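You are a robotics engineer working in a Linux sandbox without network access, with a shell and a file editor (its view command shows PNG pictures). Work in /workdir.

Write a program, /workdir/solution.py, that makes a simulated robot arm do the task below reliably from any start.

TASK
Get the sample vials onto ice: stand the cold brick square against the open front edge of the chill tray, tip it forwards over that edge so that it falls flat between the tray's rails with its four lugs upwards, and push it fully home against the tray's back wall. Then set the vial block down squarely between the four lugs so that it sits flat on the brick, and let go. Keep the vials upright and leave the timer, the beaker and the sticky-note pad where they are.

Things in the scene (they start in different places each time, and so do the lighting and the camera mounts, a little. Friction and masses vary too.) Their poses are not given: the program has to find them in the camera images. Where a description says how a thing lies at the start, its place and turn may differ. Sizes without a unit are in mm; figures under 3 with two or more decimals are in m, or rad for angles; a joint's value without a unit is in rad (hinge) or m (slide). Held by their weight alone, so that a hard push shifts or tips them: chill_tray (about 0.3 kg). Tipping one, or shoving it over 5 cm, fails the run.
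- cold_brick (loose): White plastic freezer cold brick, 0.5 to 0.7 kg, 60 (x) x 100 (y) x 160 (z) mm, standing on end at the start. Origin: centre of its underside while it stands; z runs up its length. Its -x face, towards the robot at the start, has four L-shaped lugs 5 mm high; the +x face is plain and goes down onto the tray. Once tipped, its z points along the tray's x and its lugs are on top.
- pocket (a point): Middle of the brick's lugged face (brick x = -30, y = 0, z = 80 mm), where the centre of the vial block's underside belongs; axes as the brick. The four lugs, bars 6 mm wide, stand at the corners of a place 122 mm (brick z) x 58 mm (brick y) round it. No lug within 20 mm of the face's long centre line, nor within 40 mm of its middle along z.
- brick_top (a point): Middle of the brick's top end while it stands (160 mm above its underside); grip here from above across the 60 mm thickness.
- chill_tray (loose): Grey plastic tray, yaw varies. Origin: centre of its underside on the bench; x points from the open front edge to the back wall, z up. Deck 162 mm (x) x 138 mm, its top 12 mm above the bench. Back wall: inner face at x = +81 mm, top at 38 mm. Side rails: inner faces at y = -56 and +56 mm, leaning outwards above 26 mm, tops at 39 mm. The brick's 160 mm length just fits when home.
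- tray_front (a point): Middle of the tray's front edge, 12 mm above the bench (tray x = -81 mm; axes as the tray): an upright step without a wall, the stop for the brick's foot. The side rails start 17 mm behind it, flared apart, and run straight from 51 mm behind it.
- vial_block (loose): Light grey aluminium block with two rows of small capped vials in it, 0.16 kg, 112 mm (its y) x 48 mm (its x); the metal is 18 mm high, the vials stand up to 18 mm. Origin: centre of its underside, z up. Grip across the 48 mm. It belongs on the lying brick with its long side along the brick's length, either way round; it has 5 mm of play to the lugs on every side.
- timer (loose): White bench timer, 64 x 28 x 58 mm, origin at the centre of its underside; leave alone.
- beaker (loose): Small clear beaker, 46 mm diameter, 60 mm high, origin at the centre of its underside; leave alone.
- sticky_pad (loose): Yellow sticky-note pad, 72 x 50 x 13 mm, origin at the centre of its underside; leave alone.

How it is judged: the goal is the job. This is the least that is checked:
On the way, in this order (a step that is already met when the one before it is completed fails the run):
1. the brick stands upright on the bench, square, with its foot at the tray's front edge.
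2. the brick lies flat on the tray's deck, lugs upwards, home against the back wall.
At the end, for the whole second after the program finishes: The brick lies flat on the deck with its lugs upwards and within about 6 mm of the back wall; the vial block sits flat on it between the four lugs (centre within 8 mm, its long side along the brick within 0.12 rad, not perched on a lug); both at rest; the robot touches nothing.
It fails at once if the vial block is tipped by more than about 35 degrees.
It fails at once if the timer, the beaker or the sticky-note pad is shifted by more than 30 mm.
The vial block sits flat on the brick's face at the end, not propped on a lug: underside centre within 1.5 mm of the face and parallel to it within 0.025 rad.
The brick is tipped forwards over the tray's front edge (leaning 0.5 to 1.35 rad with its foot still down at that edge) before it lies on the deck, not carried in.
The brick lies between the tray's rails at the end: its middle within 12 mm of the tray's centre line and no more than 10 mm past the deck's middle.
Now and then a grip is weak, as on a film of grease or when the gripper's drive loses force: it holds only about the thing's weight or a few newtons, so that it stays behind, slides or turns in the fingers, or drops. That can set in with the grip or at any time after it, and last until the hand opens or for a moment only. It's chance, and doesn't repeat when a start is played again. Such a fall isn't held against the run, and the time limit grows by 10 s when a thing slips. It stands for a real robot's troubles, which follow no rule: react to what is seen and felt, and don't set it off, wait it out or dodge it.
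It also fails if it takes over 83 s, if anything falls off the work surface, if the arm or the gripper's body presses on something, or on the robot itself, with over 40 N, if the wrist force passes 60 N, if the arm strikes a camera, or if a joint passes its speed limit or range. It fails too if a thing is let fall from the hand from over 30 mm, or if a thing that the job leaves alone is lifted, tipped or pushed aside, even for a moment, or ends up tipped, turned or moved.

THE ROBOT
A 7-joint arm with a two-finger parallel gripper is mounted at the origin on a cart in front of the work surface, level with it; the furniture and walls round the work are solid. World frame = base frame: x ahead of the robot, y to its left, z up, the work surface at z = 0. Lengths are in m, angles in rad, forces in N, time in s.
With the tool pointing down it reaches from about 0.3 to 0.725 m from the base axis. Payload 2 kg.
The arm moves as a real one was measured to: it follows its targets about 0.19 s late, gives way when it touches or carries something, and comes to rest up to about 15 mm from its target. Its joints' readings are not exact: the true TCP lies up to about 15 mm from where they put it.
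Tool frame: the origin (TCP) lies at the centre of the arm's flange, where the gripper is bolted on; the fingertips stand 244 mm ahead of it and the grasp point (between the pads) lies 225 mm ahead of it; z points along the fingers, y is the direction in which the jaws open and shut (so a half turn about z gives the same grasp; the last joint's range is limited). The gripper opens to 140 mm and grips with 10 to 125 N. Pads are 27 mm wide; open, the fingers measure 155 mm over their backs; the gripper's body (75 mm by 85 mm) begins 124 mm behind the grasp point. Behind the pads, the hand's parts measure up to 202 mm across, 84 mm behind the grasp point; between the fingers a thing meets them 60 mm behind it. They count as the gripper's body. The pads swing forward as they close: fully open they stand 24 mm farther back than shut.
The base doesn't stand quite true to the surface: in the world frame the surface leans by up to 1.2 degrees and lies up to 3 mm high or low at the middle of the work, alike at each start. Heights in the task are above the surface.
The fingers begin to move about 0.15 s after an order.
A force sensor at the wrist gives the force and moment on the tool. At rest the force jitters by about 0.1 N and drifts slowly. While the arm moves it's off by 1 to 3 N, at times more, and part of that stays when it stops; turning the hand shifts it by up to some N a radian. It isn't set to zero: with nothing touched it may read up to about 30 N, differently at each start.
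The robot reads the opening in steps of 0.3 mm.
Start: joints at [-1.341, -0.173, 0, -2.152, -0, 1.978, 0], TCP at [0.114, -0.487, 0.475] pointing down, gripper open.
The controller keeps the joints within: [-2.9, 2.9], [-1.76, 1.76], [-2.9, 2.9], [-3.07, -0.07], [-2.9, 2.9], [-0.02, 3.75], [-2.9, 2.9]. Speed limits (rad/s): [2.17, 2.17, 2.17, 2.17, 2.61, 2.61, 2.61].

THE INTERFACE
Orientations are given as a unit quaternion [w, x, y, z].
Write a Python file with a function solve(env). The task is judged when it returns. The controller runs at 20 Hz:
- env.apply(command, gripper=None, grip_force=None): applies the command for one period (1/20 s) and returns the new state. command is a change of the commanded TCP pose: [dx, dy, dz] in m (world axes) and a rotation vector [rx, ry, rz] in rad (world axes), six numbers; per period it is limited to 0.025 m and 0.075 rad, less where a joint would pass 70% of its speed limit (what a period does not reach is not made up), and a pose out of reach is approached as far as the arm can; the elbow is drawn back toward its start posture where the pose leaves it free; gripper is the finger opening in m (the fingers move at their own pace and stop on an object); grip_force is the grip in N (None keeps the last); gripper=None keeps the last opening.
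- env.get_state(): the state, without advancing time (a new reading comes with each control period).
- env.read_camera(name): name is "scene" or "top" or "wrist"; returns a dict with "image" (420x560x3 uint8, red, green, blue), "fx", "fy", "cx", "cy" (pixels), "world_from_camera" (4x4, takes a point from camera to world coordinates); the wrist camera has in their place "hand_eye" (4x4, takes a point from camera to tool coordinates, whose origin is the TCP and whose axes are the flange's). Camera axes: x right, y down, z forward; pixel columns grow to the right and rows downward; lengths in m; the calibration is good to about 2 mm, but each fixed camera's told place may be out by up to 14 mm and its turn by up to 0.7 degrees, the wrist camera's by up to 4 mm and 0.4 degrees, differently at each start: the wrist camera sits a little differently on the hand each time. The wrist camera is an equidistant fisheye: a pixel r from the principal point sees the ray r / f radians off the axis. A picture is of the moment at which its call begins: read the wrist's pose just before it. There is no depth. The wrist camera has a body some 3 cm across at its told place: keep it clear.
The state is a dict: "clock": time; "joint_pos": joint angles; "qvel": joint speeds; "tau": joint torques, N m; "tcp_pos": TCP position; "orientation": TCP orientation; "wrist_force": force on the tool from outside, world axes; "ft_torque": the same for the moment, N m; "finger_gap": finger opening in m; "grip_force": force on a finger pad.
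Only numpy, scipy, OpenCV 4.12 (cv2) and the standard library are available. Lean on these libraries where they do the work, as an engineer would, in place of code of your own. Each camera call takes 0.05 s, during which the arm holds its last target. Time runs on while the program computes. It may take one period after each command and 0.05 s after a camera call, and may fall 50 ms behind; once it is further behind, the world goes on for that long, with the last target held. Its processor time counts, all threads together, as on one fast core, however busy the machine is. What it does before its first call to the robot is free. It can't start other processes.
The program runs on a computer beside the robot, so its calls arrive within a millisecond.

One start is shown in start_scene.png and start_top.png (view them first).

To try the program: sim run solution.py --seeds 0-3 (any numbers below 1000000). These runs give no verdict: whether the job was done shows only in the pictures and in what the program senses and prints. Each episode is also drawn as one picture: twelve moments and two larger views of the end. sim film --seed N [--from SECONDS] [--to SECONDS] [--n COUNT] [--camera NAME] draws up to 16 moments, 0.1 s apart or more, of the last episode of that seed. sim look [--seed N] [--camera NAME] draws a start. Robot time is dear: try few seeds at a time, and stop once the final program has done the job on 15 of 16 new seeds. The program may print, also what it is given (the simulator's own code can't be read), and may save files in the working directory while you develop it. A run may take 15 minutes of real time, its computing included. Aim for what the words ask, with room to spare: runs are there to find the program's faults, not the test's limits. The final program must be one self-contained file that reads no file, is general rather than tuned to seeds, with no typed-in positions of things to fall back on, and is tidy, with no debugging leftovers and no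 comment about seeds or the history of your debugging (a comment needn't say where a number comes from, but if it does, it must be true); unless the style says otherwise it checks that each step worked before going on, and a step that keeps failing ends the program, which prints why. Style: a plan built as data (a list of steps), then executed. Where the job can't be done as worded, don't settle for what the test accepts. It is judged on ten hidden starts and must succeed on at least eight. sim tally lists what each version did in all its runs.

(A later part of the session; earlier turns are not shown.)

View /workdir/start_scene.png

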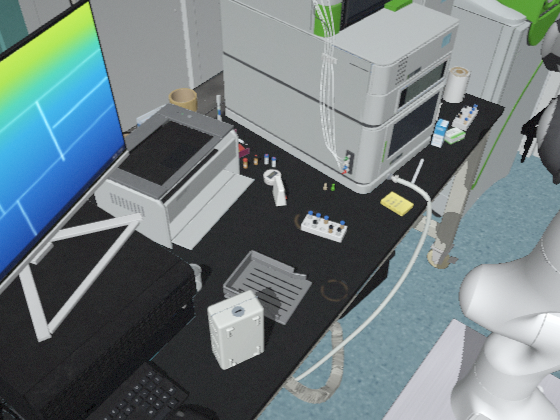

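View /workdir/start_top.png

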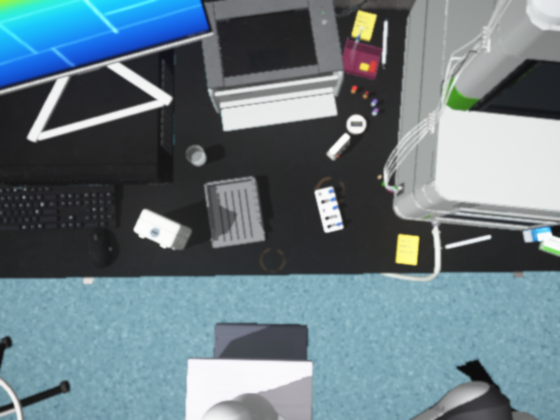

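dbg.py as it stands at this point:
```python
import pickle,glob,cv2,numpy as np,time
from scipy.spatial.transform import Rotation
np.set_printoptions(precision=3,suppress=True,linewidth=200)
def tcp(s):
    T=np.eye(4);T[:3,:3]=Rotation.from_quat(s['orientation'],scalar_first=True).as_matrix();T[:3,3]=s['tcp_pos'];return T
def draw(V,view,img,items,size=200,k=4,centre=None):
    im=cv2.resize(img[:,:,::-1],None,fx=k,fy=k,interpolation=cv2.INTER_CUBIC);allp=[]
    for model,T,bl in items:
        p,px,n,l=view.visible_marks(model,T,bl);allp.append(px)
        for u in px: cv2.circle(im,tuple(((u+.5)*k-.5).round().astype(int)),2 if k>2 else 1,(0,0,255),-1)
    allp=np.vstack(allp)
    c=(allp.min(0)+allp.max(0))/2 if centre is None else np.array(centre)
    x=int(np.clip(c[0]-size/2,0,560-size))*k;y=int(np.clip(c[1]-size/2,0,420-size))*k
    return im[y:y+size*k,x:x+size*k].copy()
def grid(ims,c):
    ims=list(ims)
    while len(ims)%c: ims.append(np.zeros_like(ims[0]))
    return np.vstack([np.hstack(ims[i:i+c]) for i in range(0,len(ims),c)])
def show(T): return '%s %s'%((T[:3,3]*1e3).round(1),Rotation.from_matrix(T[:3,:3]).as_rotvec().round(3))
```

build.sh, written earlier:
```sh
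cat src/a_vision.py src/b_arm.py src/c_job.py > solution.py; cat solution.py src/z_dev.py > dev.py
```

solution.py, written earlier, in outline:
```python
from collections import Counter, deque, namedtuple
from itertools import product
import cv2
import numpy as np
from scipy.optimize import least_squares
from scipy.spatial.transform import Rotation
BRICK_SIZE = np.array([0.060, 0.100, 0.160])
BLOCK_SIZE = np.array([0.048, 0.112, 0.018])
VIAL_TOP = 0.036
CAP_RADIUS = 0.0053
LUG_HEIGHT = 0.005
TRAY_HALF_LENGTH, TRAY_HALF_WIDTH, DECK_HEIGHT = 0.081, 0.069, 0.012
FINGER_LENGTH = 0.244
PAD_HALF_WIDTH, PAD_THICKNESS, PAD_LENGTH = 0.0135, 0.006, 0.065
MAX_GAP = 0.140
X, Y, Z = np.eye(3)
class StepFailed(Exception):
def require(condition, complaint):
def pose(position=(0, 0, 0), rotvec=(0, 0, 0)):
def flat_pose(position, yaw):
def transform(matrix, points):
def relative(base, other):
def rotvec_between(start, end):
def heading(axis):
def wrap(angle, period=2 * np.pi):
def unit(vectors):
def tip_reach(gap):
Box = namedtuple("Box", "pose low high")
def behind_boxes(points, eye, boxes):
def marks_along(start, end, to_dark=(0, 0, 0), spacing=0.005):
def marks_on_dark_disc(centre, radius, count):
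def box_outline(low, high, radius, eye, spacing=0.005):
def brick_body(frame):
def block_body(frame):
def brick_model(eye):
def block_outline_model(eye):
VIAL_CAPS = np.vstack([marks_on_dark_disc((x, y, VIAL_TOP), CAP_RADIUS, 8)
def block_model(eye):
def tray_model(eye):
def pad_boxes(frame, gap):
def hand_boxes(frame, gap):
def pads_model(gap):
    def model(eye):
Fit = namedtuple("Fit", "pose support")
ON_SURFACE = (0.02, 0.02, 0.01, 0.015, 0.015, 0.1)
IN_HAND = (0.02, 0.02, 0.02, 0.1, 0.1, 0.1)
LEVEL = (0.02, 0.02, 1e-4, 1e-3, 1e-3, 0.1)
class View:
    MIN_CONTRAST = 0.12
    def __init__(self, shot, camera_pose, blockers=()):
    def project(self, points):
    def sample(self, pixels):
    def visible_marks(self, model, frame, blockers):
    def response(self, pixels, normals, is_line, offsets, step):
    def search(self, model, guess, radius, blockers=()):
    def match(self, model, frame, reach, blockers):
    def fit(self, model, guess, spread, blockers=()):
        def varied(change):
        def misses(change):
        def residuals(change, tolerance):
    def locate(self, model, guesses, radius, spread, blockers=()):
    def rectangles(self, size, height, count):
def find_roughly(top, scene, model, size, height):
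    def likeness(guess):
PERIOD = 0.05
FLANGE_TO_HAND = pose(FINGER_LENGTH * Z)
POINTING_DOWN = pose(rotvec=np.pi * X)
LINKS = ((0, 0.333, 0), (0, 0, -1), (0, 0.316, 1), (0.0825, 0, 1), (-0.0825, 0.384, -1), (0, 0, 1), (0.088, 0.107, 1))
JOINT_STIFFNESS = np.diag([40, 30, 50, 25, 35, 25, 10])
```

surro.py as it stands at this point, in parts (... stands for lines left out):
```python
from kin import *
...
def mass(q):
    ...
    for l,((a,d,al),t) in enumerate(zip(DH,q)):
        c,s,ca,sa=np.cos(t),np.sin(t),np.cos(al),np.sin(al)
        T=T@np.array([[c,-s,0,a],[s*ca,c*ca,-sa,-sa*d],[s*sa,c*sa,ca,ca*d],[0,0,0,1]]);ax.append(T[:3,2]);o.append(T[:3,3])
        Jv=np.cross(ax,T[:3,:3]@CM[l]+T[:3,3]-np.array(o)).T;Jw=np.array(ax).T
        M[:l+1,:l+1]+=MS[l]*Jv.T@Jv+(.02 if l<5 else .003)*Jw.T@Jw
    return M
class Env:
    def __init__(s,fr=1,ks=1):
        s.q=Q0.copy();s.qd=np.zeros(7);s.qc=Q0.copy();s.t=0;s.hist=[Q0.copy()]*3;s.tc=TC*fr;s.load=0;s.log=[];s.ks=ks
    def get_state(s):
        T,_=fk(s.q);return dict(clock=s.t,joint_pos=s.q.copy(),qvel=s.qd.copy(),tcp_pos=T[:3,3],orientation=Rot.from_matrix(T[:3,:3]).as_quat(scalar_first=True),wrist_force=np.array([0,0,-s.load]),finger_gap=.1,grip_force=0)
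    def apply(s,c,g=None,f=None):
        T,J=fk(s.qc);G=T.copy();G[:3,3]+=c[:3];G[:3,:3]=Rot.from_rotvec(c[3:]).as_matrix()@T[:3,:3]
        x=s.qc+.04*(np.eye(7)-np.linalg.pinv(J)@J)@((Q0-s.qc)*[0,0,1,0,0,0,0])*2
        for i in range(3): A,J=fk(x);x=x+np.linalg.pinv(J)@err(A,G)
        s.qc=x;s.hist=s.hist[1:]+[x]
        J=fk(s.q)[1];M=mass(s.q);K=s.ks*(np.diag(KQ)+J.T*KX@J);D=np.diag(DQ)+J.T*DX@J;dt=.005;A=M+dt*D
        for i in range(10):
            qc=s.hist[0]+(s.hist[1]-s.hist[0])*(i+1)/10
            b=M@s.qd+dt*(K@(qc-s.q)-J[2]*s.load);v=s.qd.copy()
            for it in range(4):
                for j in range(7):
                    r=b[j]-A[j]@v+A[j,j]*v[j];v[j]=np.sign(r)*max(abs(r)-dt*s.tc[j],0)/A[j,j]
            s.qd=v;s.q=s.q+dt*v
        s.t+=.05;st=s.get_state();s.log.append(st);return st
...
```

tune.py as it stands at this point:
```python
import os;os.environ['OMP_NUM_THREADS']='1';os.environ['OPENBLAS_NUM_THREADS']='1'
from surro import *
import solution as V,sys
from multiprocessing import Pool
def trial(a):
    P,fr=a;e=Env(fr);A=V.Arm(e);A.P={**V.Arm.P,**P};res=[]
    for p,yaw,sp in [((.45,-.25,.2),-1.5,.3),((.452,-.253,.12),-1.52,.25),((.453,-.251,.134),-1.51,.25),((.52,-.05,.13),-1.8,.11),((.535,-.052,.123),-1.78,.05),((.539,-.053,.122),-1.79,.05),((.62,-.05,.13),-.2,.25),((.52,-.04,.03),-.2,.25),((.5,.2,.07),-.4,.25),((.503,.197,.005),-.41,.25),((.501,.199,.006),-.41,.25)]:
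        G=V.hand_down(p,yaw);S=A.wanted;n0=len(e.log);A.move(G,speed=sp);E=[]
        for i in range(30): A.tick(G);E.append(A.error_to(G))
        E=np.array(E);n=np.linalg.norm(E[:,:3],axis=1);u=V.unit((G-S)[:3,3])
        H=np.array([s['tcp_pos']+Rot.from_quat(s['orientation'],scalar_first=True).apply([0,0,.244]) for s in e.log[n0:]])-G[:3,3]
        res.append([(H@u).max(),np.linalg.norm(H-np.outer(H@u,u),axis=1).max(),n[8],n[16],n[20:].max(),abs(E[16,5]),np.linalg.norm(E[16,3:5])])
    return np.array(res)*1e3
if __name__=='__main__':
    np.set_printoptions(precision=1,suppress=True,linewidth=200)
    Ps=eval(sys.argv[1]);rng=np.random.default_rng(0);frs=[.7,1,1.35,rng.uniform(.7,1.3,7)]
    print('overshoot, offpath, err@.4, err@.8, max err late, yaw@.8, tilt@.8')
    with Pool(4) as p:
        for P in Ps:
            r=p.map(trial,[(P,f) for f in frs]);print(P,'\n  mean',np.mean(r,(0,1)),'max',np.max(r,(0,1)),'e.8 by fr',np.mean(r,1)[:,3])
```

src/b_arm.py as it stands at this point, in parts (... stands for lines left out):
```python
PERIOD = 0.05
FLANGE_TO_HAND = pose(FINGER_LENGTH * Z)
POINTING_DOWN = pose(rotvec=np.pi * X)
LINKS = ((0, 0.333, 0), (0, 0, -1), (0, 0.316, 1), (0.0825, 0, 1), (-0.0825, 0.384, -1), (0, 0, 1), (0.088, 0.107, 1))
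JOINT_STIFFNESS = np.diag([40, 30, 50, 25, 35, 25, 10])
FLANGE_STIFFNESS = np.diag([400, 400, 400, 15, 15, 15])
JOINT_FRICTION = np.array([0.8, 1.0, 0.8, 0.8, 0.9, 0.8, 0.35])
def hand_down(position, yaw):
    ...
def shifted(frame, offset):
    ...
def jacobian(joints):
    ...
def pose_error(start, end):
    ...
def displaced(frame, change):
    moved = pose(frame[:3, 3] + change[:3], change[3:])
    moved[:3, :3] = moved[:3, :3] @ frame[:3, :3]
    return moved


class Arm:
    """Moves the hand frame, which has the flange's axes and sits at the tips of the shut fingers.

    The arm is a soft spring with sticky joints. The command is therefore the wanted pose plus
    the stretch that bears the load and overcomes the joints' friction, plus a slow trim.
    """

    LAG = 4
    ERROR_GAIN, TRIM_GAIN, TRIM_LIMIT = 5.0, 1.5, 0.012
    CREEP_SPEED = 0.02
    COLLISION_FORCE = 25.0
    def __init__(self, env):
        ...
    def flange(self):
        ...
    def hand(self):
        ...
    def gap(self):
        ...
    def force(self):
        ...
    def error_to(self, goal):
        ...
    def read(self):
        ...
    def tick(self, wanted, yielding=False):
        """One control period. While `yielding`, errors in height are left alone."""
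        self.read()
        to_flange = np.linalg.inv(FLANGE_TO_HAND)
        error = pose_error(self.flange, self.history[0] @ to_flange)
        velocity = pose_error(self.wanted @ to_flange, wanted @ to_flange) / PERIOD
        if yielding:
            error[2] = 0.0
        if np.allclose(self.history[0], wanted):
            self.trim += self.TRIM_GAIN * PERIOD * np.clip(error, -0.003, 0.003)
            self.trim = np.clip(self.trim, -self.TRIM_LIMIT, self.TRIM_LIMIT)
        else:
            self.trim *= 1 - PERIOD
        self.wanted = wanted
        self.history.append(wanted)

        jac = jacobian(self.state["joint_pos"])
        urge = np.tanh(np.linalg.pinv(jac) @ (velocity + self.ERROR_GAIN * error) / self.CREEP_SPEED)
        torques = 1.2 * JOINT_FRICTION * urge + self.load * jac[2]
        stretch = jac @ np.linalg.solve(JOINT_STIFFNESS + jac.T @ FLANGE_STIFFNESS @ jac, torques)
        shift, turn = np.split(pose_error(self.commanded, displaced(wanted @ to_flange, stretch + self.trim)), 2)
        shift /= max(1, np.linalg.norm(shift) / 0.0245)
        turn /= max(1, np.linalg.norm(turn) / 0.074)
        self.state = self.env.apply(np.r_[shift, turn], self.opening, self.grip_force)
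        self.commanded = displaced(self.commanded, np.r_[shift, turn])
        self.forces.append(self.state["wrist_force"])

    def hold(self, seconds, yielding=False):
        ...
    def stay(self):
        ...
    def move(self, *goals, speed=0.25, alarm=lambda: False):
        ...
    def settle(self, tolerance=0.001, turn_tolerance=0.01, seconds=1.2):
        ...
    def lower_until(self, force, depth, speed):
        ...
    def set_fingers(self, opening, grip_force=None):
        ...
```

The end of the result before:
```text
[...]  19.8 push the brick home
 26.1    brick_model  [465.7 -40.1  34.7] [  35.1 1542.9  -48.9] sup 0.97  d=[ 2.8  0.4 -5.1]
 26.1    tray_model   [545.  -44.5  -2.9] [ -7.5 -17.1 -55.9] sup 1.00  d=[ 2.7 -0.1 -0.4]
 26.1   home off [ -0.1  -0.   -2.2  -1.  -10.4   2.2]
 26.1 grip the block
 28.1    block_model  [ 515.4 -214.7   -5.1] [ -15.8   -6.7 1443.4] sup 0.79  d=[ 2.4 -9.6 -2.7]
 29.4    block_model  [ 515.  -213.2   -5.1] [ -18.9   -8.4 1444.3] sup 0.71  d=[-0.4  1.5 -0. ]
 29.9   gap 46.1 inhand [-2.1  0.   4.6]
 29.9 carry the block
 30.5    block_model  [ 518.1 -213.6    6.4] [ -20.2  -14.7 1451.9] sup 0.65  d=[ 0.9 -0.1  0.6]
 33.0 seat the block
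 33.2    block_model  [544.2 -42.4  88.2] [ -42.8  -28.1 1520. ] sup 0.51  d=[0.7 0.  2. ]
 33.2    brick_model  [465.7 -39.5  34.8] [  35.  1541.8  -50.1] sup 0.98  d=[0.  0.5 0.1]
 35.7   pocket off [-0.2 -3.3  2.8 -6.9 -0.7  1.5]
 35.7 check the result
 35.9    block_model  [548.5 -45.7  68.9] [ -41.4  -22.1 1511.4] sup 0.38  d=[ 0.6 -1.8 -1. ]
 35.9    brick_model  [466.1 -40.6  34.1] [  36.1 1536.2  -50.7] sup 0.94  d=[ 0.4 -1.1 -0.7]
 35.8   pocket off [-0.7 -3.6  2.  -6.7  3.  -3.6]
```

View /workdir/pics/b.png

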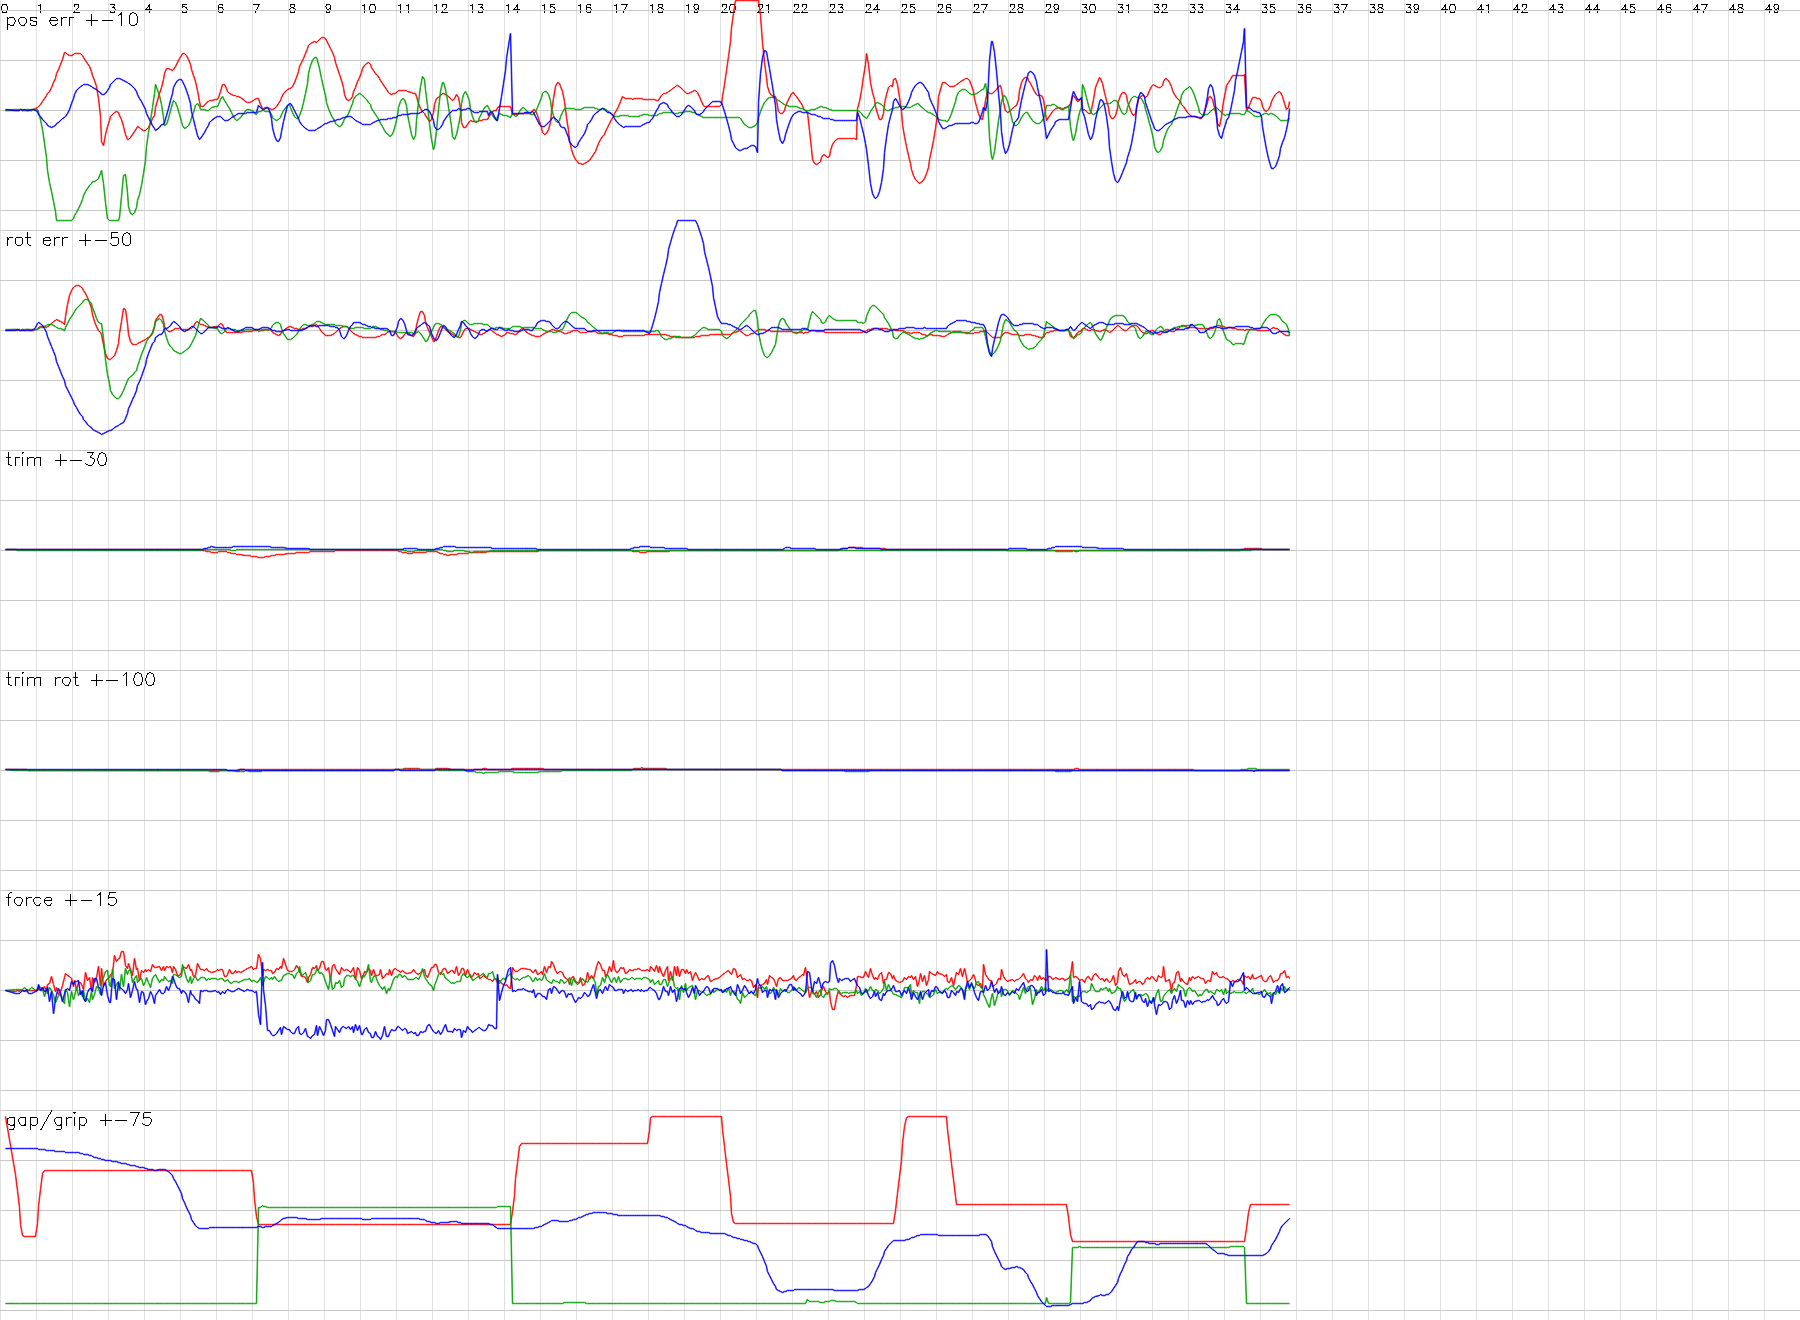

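```bash
cd /workdir; cat > z.py <<'E'
from dbg import *
import sys,solution as V
R=pickle.load(open(sys.argv[1],'rb'));out=[]
for l in R['looks']:
    if l['fits'] and any(abs(l['t']-float(a))<.11 for a in sys.argv[5:]):
        v=V.View(l['shot'],l['pose'],[V.Box(*b) for b in l['bl']])
        it=[(getattr(V,f[0]) if f[0]!='model' else V.pads_model(.05),f[1],[V.Box(*b) for b in f[2]]) for f in l['fits']]
        n=int(sys.argv[4]);out.append(draw(V,v,l['shot']['image'],it,size=n,k=900//n,centre=(int(sys.argv[2]),int(sys.argv[3]))))
cv2.imwrite('pics/a.png',grid(out,2))
E
f=$(ls -t data/run*.pkl|head -1); python3 z.py $f 200 215 180 11.4 12.5 14.6; cp pics/a.png pics/b.png; python3 z.py $f 280 230 220 19.9 26.1 33.2 35.9
```

View /workdir/pics/b.png

View /workdir/pics/a.png

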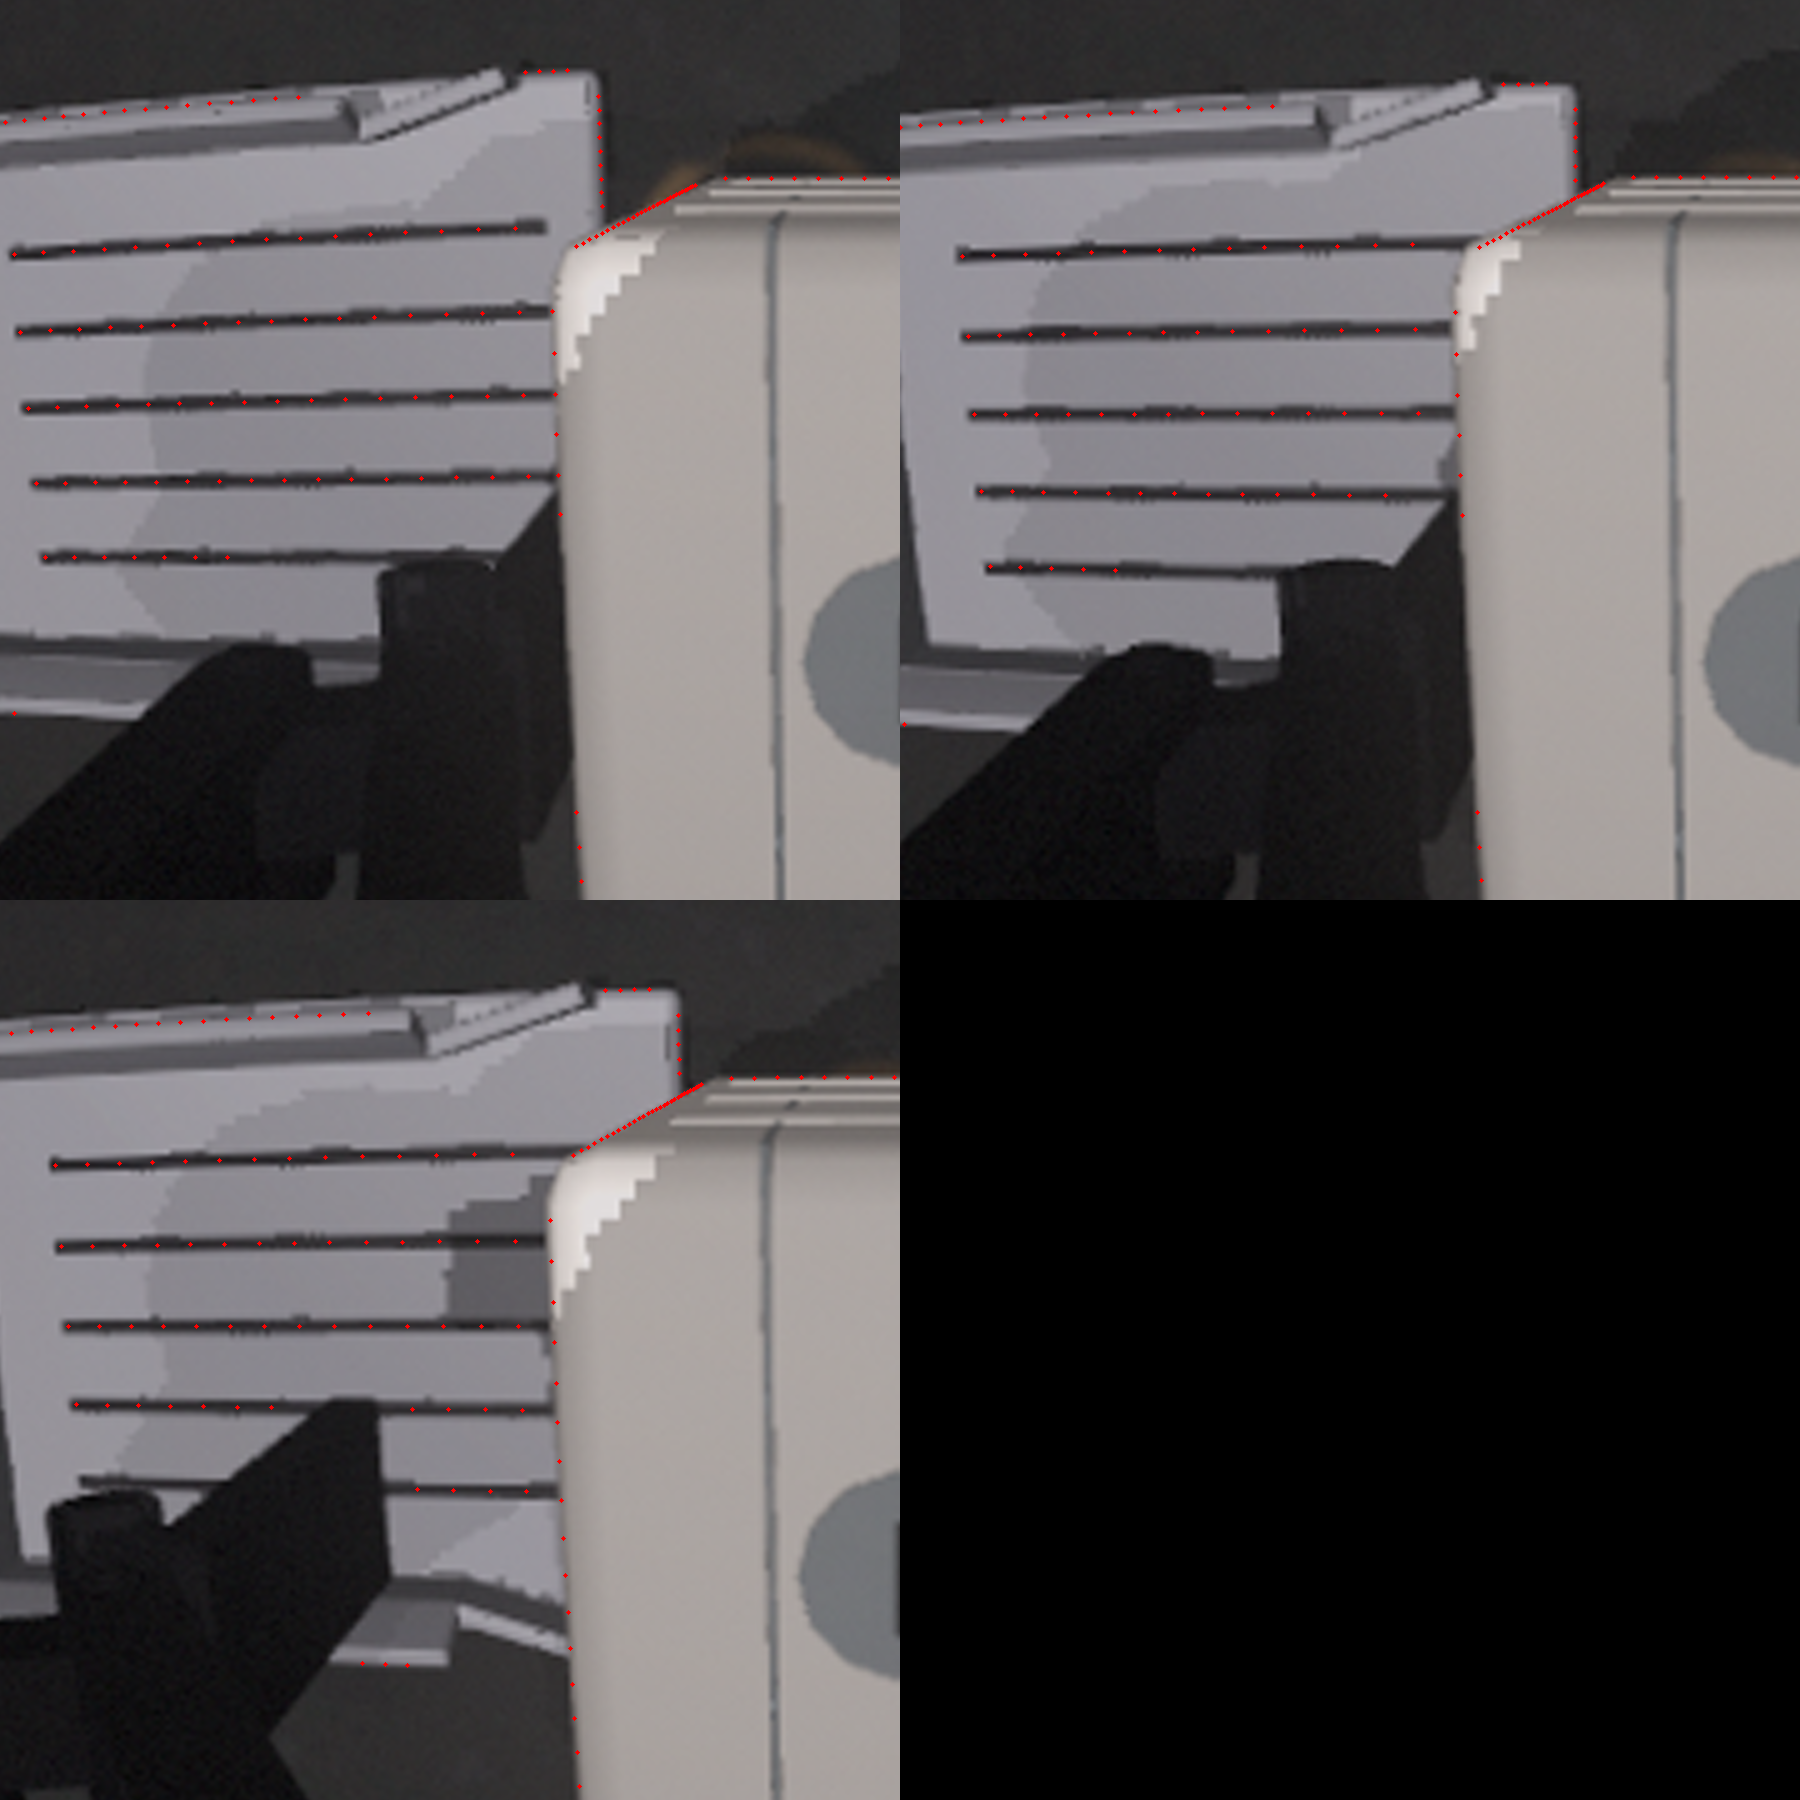

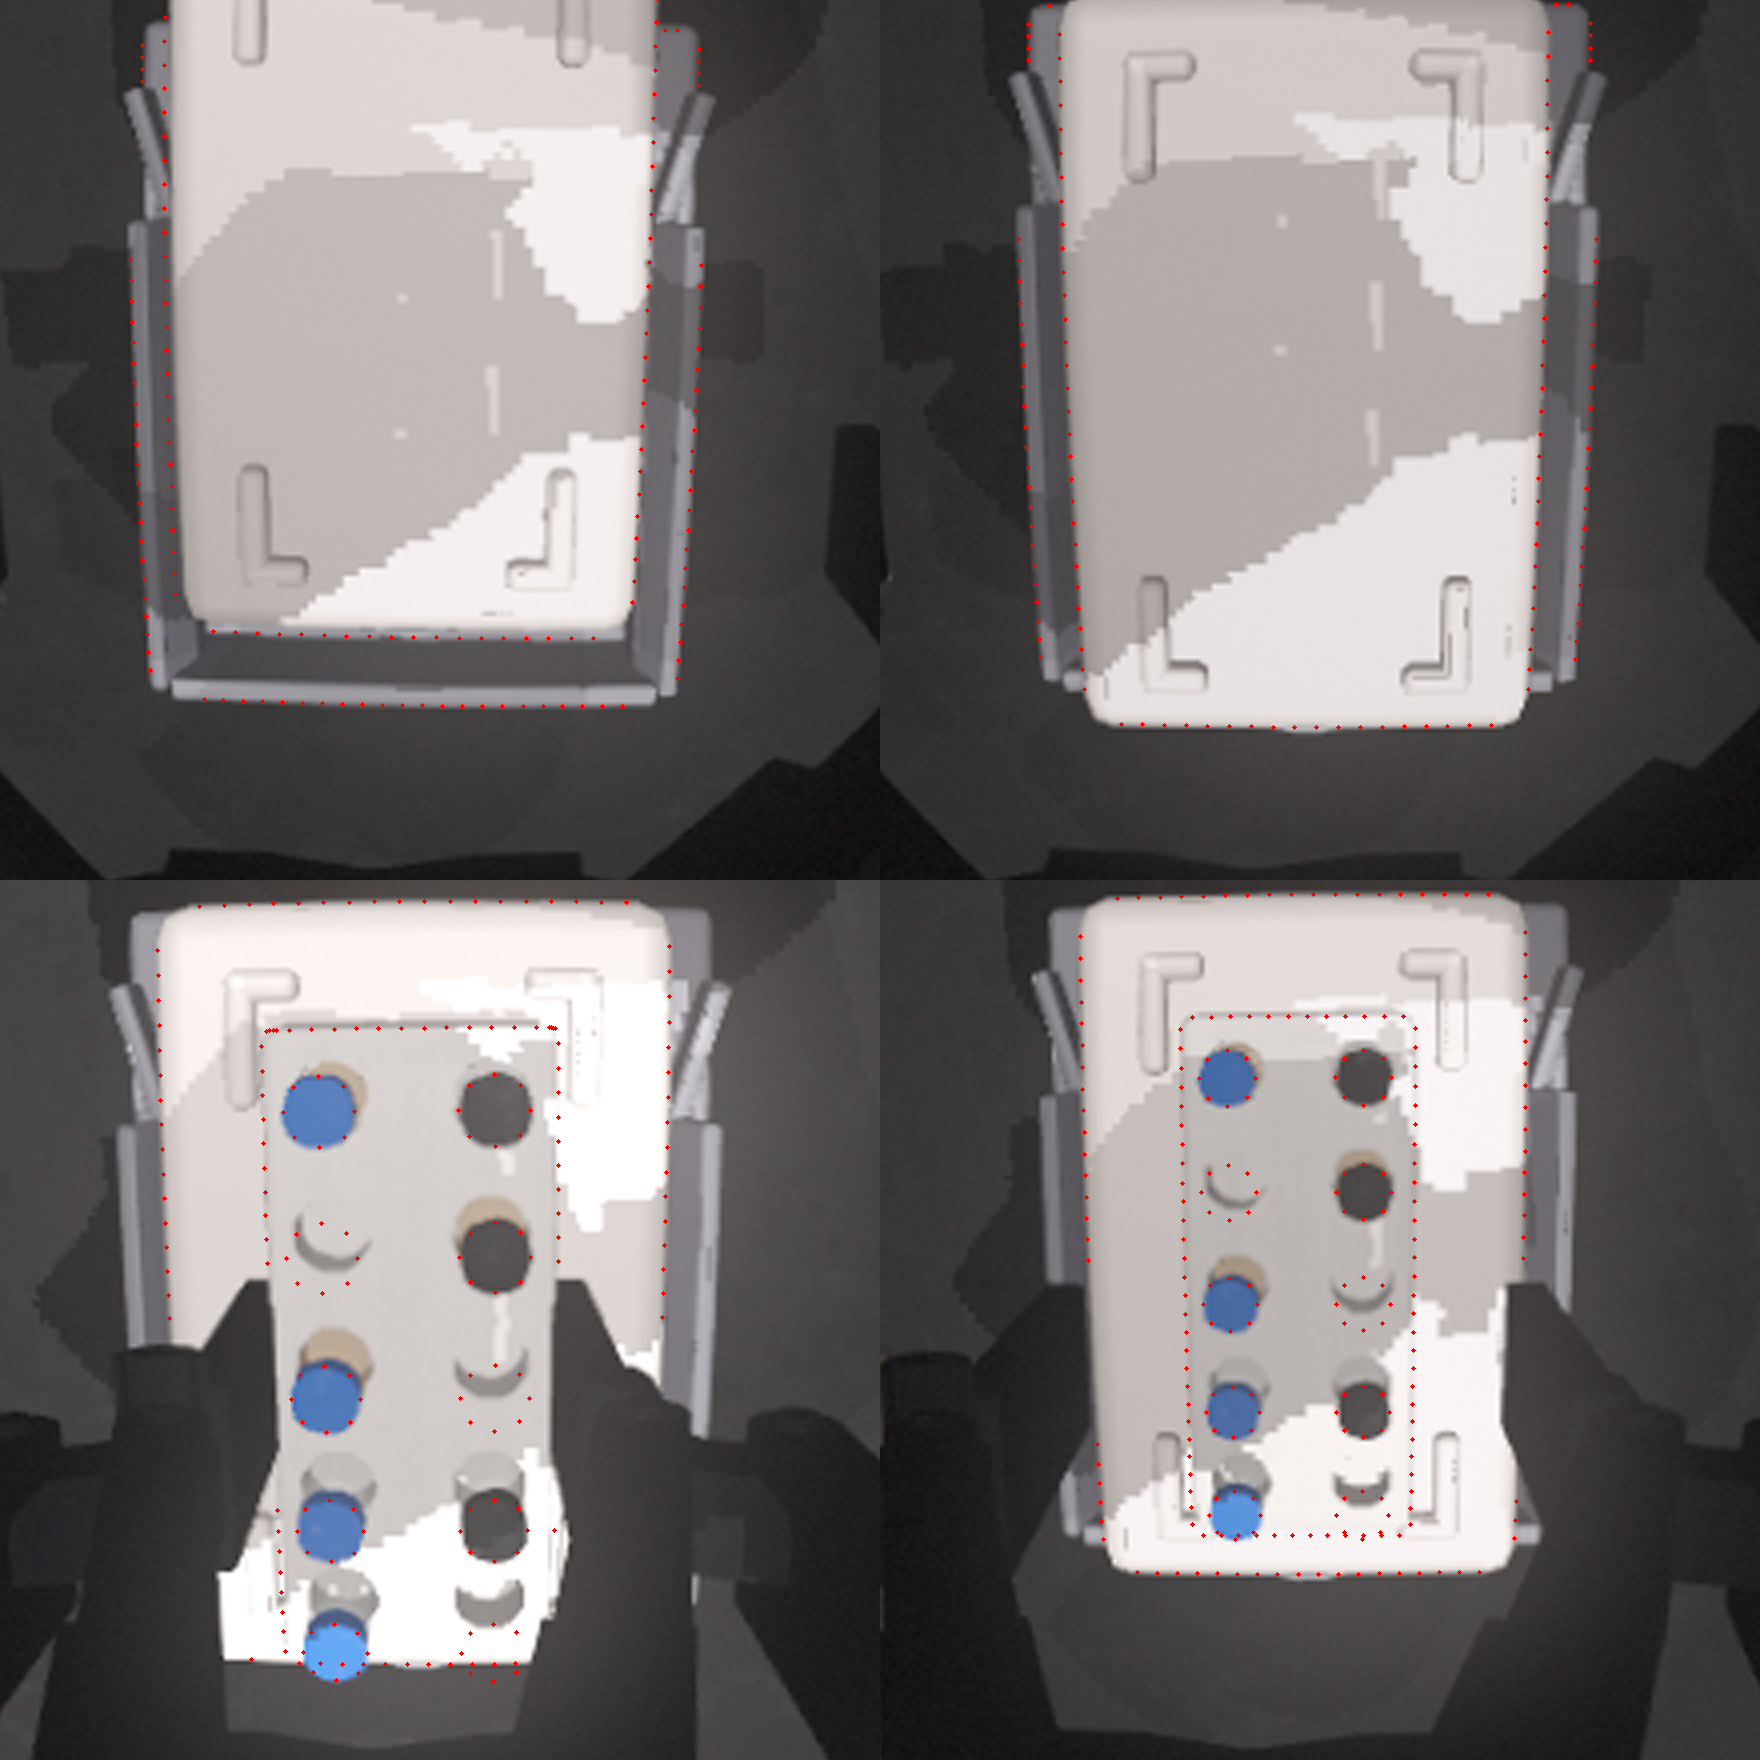

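```bash
cd /workdir; cat > cal.py <<'E'
from dbg import *
import solution as V
from solution import *
np.set_printoptions(precision=1,suppress=True,linewidth=200)
Rs=[pickle.load(open(f,'rb')) for f in sorted(glob.glob('data/run_*.pkl'))]
R=Rs[1]
l=[l for l in R['looks'] if abs(l['t']-12.5)<.1][0];k=min(R['ticks'],key=lambda k:abs(k[0]['clock']-l['t']))
ih=relative(tcp(k[0]),l['fits'][0][1]);tray=l['fits'][1][1]
for s,w,tr in R['ticks']:
    if 12.4<s['clock']<14.7: print('%.2f'%s['clock'],offsets(tray@BRICK_AT_EDGE,tcp(s)@ih)*1e3,s['wrist_force'],s['ft_torque']*100,round(s['finger_gap']*1e3))
for r in(.006,.008,.010):
    m=lambda e:box_outline(*brick_body(None)[1:],r,e);print('r',r)
    for R in Rs:
      for l in R['looks']:
        n=[f[0] for f in l['fits']]
        if sorted(n)==['brick_model','tray_model']:
            v=View(l['shot'],l['pose'],[Box(*b) for b in l['bl']]);T=l['fits'][1][1];f=v.fit(m,l['fits'][0][1],ON_SURFACE)
            print('  ',l['t'],offsets(T@BRICK_AT_EDGE,f.pose)*1e3 if f.pose[2,2]>.5 else offsets(T@BRICK_HOME@POCKET,f.pose@POCKET)*1e3,round(f.support,2))
E
python3 cal.py
```

```text
12.43 [-4.8  0.7  5.5  4.1 14.6 -2.1] [-13.9   0.  -11. ] [ -6.8  29.9 -12. ] 59
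12.53 [-4.8 -2.   5.9  3.1 13.6 -4.6] [-13.3  -0.6 -11.1] [-15.6  29.6 -10.9] 59
12.58 [-4.8 -3.   6.   2.9 13.3 -5.1] [-13.4  -0.3 -11.1] [-24.1  32.  -11.3] 59
12.63 [-4.5 -3.3  6.   2.4 12.5 -5.5] [-13.8  -0.5 -10.6] [-26.7  42.9 -12.6] 59
12.68 [-3.4 -2.9  5.8  1.2  9.6 -3.7] [-12.8  -0.2 -10.8] [-22.4  38.2 -12. ] 59
12.73 [-2.1 -2.   5.4 -0.4  6.3 -1. ] [-14.1  -0.2 -10.7] [-35.1  59.  -14.9] 59
12.78 [-1.6 -0.9  4.7 -1.9  4.6  1.6] [-13.7  -0.2 -10.7] [-22.7  63.7 -16.9] 59
12.83 [-1.8  0.2  4.1 -2.3  4.7  4.2] [-13.1   0.6 -11.9] [ -1.8  34.1 -11.5] 59
12.88 [-1.9  1.4  4.1 -0.9  4.9  3.8] [-13.1   1.  -10.9] [  4.4  25.4 -13.1] 59
12.93 [-2.   1.8  4.1  0.5  4.9  2.4] [-14.2   0.5 -11.2] [  0.8  46.2 -12.8] 59
12.98 [-1.5  1.5  4.2  0.6  3.9  1.3] [-13.2   0.4 -10.2] [ -6.4  53.8 -14.9] 59
13.03 [-1.   0.8  4.2  0.6  2.9 -0.2] [-14.    0.6 -10.7] [ 1.8 68.7 -8.7] 59
13.08 [-0.9 -0.   4.1  0.3  2.8 -2. ] [-14.4   0.8 -10.7] [ 0.3 70.9 -8. ] 59
13.13 [-0.9 -0.8  3.9 -0.2  3.  -3.4] [-14.2  -0.  -11.2] [-5.4 64.5 -8.7] 59
13.18 [-1.  -1.3  3.8 -0.8  3.2 -4. ] [-13.7   0.1 -10.8] [ -7.3  57.9 -10.8] 59
13.23 [-1.  -1.5  3.8 -1.3  3.2 -3.6] [-13.9   0.4 -10.8] [-9.2 53.6 -9.3] 59
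13.28 [-0.9 -1.3  3.8 -1.8  3.1 -2.4] [-13.9   0.6 -10.4] [-19.1  53.1 -10.1] 59
13.33 [-0.9 -1.   3.8 -2.2  2.9 -0.8] [-14.5   0.6 -10.5] [-15.3  53.2 -10.2] 59
13.38 [-0.8 -0.7  3.8 -2.4  2.9  0.2] [-14.5   0.8 -10.6] [-17.4  65.4 -15.4] 59
13.43 [-0.8 -0.2  3.9 -2.1  2.9  0.3] [-14.1   0.9 -10.9] [-14.8  71.3 -15.9] 59
13.48 [-0.8  0.1  3.9 -1.4  2.9 -0.2] [-14.4   0.5 -10.9] [-14.1  67.7 -15.4] 59
13.53 [-0.8  0.3  3.9 -0.6  2.8 -0.5] [-14.6   0.4 -10.4] [-11.8  80.8 -13.6] 59
13.58 [-0.6  0.2  3.5  0.   2.4 -0.2] [-14.7   0.9 -10. ] [ -2.1  83.6 -12.2] 59
13.63 [-0.1 -0.1  2.6 -0.1  1.5  0.6] [-14.6   1.  -10.2] [-1.6 77.6 -9.9] 59
13.68 [ 0.3 -0.6  1.2 -0.6  0.8  0.6] [-15.    1.2 -10.1] [-3.7 76.3 -9.8] 59
13.73 [ 0.4 -1.  -0.4 -1.5  0.8  0.2] [-14.5   0.2 -10.5] [ -6.7  74.9 -10.5] 59
13.78 [ 0.4 -1.3 -2.1 -2.4  1.1  0.3] [-14.8   0.  -10.6] [ -8.3  73.6 -10. ] 59
13.83 [ 0.7 -0.9 -3.3 -2.4  0.9  0.2] [-15.2   0.3  -2.5] [-34.1 185.8 -20.3] 59
13.88 [ 0.7 -0.7 -3.4 -2.9  0.9  1.2] [-14.9  -0.5  -6.4] [-73.1 122.2 -16.8] 59
13.93 [ 0.7 -0.8 -3.4 -3.2  0.9  1. ] [-15.3   0.1  -5.2] [-49.4 136.8 -17.3] 59
13.98 [ 0.7 -0.8 -3.4 -2.8  0.8  0.2] [-15.4   0.2  -4.1] [-38.2 147.4 -12.3] 59
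14.03 [ 0.7 -0.8 -3.4 -2.1  0.8 -0. ] [-15.6   0.1  -3.6] [-44.2 158.6 -13.5] 59
14.08 [ 0.8 -0.7 -3.4 -1.5  0.8 -0. ] [-15.5   0.3  -2.7] [-45.1 171.  -15.3] 59
14.13 [ 0.8 -0.8 -3.4 -1.3  0.7  0. ] [-15.9   0.6  -1.7] [-30.  181.1 -16.4] 59
14.18 [ 0.8 -0.9 -3.3 -1.7  0.7 -0. ] [-16.1   1.   -1.4] [ -7.1 182.6 -19.2] 59
14.23 [ 0.3 -1.1 -3.7 -2.   1.6 -0.3] [-13.    0.3  -5.1] [ -9.5  22.  -13.5] 69
14.28 [ 0.3 -1.4 -3.7 -2.4  1.6 -0.6] [-13.4   0.   -4.9] [ -9.3  33.7 -11.9] 81
14.33 [ 0.3 -1.5 -3.7 -2.5  1.6 -0.8] [-13.5   0.1  -5. ] [ -9.7  33.7 -12.7] 94
14.38 [ 0.3 -1.3 -3.7 -1.8  1.6 -0.8] [-13.5   0.3  -4.7] [ -9.3  35.4 -11.9] 106
14.43 [ 0.3 -0.7 -3.7 -0.6  1.5 -0.5] [-13.2  -0.   -4.7] [ -7.8  35.6 -12.1] 118
14.48 [ 0.3 -0.3 -3.7  0.5  1.5 -0.1] [-13.1   0.2  -4.7] [ -6.3  33.7 -12.3] 120
14.53 [ 0.3 -0.2 -3.7  0.4  1.5  0.1] [-13.    0.4  -4.5] [ -8.1  32.  -11.7] 120
14.58 [ 0.3 -0.4 -3.6 -0.1  1.5  0.2] [-13.1   0.4  -4.7] [ -8.   33.3 -13. ] 120
14.68 [ 0.3 -0.9 -3.6 -1.6  1.4  0.1] [-13.2   0.6  -5. ] [ -8.3  33.4 -11.7] 120
r 0.006
   12.1583 [-17.4  -4.7   8.6  16.5  -1.  -22.3] 0.9
   13.1583 [-3.5 -0.   4.5  3.7  0.4 14.2] 0.84
   16.0083 [-2.7 -2.1 -1.5  2.8  6.2 -1.4] 0.76
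   22.0083 [-29.3  -1.5   3.3   3.  -11.5   2.8] 0.68
   28.9083 [ 0.1 -1.8 -1.7  0.3 -2.2  2.6] 0.97
   11.3833 [-19.1   5.3  10.2  -9.7  -5.3 -20. ] 0.81
   12.4833 [-4.8  0.7  5.5  3.8 14.7 -2.8] 0.77
   14.6333 [-2.9 -0.5 -2.1 -1.4  7.8  0.8] 0.68
   19.8833 [-28.2  -1.    1.4   1.7 -13.3  -5.5] 0.75
   26.1333 [ -0.2  -0.   -2.3  -1.3 -15.6   2.1] 0.97
r 0.008
   12.1583 [-17.1  -4.   11.7  13.8  -1.1 -23. ] 0.89
   13.1583 [-3.4  0.7  7.6  0.4  1.4 13. ] 0.77
   16.0083 [-2.6 -1.4  1.1  0.9  4.8  1. ] 0.78
   22.0083 [-29.3  -1.4   5.1   1.3  -9.2   2.4] 0.71
   28.9083 [ 0.  -1.8  0.   1.3 -2.   2.4] 0.98
   11.3833 [-18.5   4.9  13.1  -5.3 -11.9 -23.5] 0.87
   12.4833 [-5.5  0.1  8.9  7.1 18.4 -0.4] 0.75
   14.6333 [-3.6 -1.1 -0.1  7.6 12.6  0.8] 0.65
   19.8833 [-28.3  -0.8   2.7   3.8 -15.   -6.5] 0.73
   26.1333 [ -0.3  -0.   -0.6  -1.6 -14.4   1.4] 0.97
r 0.01
   12.1583 [-16.6  -2.9  14.9  14.1  -2.5 -24.3] 0.8
   13.1583 [-3.   1.7 10.6  0.4 -0.  13.5] 0.75
   16.0083 [-4.3 -1.3  3.5 -5.3 17.4 -2.2] 0.71
   22.0083 [-29.4  -1.5   6.6   2.1 -12.    3. ] 0.68
   28.9083 [ 0.1 -1.9  1.8  1.8  0.5  2.5] 0.95
   11.3833 [-17.7   4.5  16.2  -0.6 -18.4 -23.1] 0.84
   12.4833 [-6.3 -1.5 11.9  3.4 22.4 -3.4] 0.64
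   14.6333 [-4.8 -2.4  1.7 11.4 20.5  2.2] 0.54
   19.8833 [-28.4  -0.9   4.5   2.1 -14.2  -5.9] 0.73
   26.1333 [ -0.3  -0.    1.1  -1.2 -13.5   2.2] 0.97
```

```bash
cd /workdir; sed -i 's/1.2 \* JOINT_FRICTION \* urge/self.FF * JOINT_FRICTION * urge/; s/    CREEP_SPEED = 0.02/    CREEP_SPEED = 0.02\n    FF = 1.2/' src/b_arm.py; sh build.sh
python3 - <<'E'
s=open('surro.py').read()
s=s.replace("def __init__(s,fr=1,ks=1):","def __init__(s,fr=1,ks=1,dl=0):").replace("s.hist=[Q0.copy()]*3","s.hist=[Q0.copy()]*4;s.dl=dl")
s=s.replace("qc=s.hist[0]+(s.hist[1]-s.hist[0])*(i+1)/10","u=1+(i+1)/10-s.dl;k=min(int(u),2);qc=s.hist[k]+(s.hist[k+1]-s.hist[k])*(u-k)")
open('surro.py','w').write(s)
E
cat > replay.py <<'E'
import os;os.environ['OPENBLAS_NUM_THREADS']='1'
from surro import *
from dbg import *
import solution as V,sys
from multiprocessing import Pool
K=pickle.load(open(sorted(glob.glob('data/run_*.pkl'))[1],'rb'))['ticks']
def stats(E): 
    E=np.array(E)*1e3; return np.sqrt((E**2).mean(0)),np.abs(E).max(0)
W=[k[1] for k in K];still=[i for i in range(100,len(W)) if np.abs(W[i]-W[i-6]).max()<.004]
def trial(a):
    P,fr,dl=a;e=Env(fr,dl=dl);A=V.Arm(e);A.__dict__.update(P);E=[]
    for i,w in enumerate(W):
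        A.tick(w)
        if i in still:E.append(A.error_to(W[i-3]))
    return stats(E)
if __name__=='__main__':
    np.set_printoptions(precision=1)
    print('real',*stats([V.pose_error(tcp(K[i][0])@V.FLANGE_TO_HAND,W[i-3]) for i in still]))
    L=eval(sys.argv[1])
    with Pool(4) as p:
        for a,r in zip(L,p.map(trial,L)): print(*r,a)
E
python3 replay.py "[({},f,d) for f in(.7,1) for d in(-.5,0,.5)]+[(P,f,d) for P in [dict(FF=1.0),dict(FF=1.0,ERROR_GAIN=3.),dict(FF=np.array([.6,1.2,.6,1.2,.9,1.2,1])),dict(FF=np.array([.4,1.2,.4,1.2,1,1.2,1])),dict(FF=np.array([.8,1.1,.8,1.1,.7,1.1,1]))] for f,d in((.7,0),(1,0),(1,.5),(1.3,0))]"
```

```text
real [1.5 1.  1.7 1.8 2.6 1.8] [3.4 3.9 7.7 5.6 7.  6.3]
[0.8 0.7 0.6 1.5 2.2 1.3] [1.7 1.8 2.2 4.6 5.5 3.9] ({}, 0.7, -0.5)
[0.9 0.9 0.8 1.8 2.7 1.4] [2.4 3.5 2.9 7.3 8.3 3.8] ({}, 0.7, 0)
[1.1 1.2 1.3 3.4 3.5 2. ] [3.2 3.1 4.3 9.1 9.9 5. ] ({}, 0.7, 0.5)
[0.9 0.6 0.8 1.7 2.7 1.6] [2.3 2.1 2.9 5.2 5.5 4.4] ({}, 1, -0.5)
[0.7 0.9 0.9 1.5 2.2 1.8] [2.1 3.3 3.2 5.  6.1 5.1] ({}, 1, 0)
[0.7 0.7 1.2 1.8 2.3 1.4] [1.8 2.  4.4 8.9 5.6 4.6] ({}, 1, 0.5)
[0.6 0.7 0.8 1.5 1.9 1.4] [1.8 3.1 3.4 5.2 5.9 4.4] ({'FF': 1.0}, 0.7, 0)
[1.  0.8 1.1 1.6 3.1 2.3] [2.2 2.2 4.1 4.7 6.7 6.2] ({'FF': 1.0}, 1, 0)
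[0.8 0.9 1.3 1.6 2.6 2.2] [2.4 3.1 4.7 5.2 6.1 5.1] ({'FF': 1.0}, 1, 0.5)
[1.7 0.9 1.2 2.3 5.3 3.9] [4.6 2.4 4.4 5.1 9.  8.2] ({'FF': 1.0}, 1.3, 0)
[0.7 0.6 0.9 1.6 1.9 1.3] [1.8 2.7 3.8 5.4 5.3 3.2] ({'FF': 1.0, 'ERROR_GAIN': 3.0}, 0.7, 0)
[1.2 0.8 1.3 1.9 3.8 3. ] [2.7 2.5 4.1 5.4 6.5 8.1] ({'FF': 1.0, 'ERROR_GAIN': 3.0}, 1, 0)
[1.1 0.9 1.4 1.9 3.5 2.9] [2.7 2.7 4.6 5.7 6.2 7.9] ({'FF': 1.0, 'ERROR_GAIN': 3.0}, 1, 0.5)
[2.1 1.1 1.3 3.  6.5 4.8] [ 5.3  2.8  4.6  6.1 10.2  9.8] ({'FF': 1.0, 'ERROR_GAIN': 3.0}, 1.3, 0)
[0.8 0.6 0.8 1.6 2.7 1.4] [2.3 2.7 3.  5.2 8.3 4.6] ({'FF': array([0.6, 1.2, 0.6, 1.2, 0.9, 1.2, 1. ])}, 0.7, 0)
[0.7 0.7 0.9 1.7 2.3 2.3] [1.9 2.4 3.1 5.6 5.9 7.6] ({'FF': array([0.6, 1.2, 0.6, 1.2, 0.9, 1.2, 1. ])}, 1, 0)
[0.7 0.8 1.2 1.9 2.3 1.9] [1.9 2.6 4.4 6.  5.9 5.2] ({'FF': array([0.6, 1.2, 0.6, 1.2, 0.9, 1.2, 1. ])}, 1, 0.5)
[1.3 1.  1.2 2.7 4.3 4.2] [ 3.   2.9  4.7  6.3  8.4 11.2] ({'FF': array([0.6, 1.2, 0.6, 1.2, 0.9, 1.2, 1. ])}, 1.3, 0)
[0.8 0.7 0.8 1.8 2.7 1.3] [2.3 2.6 3.  5.3 8.3 5.5] ({'FF': array([0.4, 1.2, 0.4, 1.2, 1. , 1.2, 1. ])}, 0.7, 0)
[0.7 0.7 0.9 1.6 2.3 2.1] [1.9 2.2 3.1 5.1 6.  7.3] ({'FF': array([0.4, 1.2, 0.4, 1.2, 1. , 1.2, 1. ])}, 1, 0)
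[0.7 0.8 1.2 1.8 2.3 1.7] [1.9 2.6 4.4 6.1 5.7 4.7] ({'FF': array([0.4, 1.2, 0.4, 1.2, 1. , 1.2, 1. ])}, 1, 0.5)
[1.3 1.  1.2 2.4 4.1 4. ] [3.  3.2 4.7 5.3 8.  9.9] ({'FF': array([0.4, 1.2, 0.4, 1.2, 1. , 1.2, 1. ])}, 1.3, 0)
[0.7 0.7 0.8 1.5 2.1 1.5] [2.2 2.3 3.2 4.1 7.4 5.1] ({'FF': array([0.8, 1.1, 0.8, 1.1, 0.7, 1.1, 1. ])}, 0.7, 0)
[0.9 0.8 1.  2.1 3.  2.7] [2.3 2.3 3.4 5.4 7.3 8.2] ({'FF': array([0.8, 1.1, 0.8, 1.1, 0.7, 1.1, 1. ])}, 1, 0)
[0.7 0.9 1.2 2.3 2.5 2.5] [2.2 2.8 4.2 5.6 6.3 6. ] ({'FF': array([0.8, 1.1, 0.8, 1.1, 0.7, 1.1, 1. ])}, 1, 0.5)
[1.5 1.2 1.2 3.6 5.1 4.8] [ 3.6  2.7  4.7  8.7  9.8 13.5] ({'FF': array([0.8, 1.1, 0.8, 1.1, 0.7, 1.1, 1. ])}, 1.3, 0)
```

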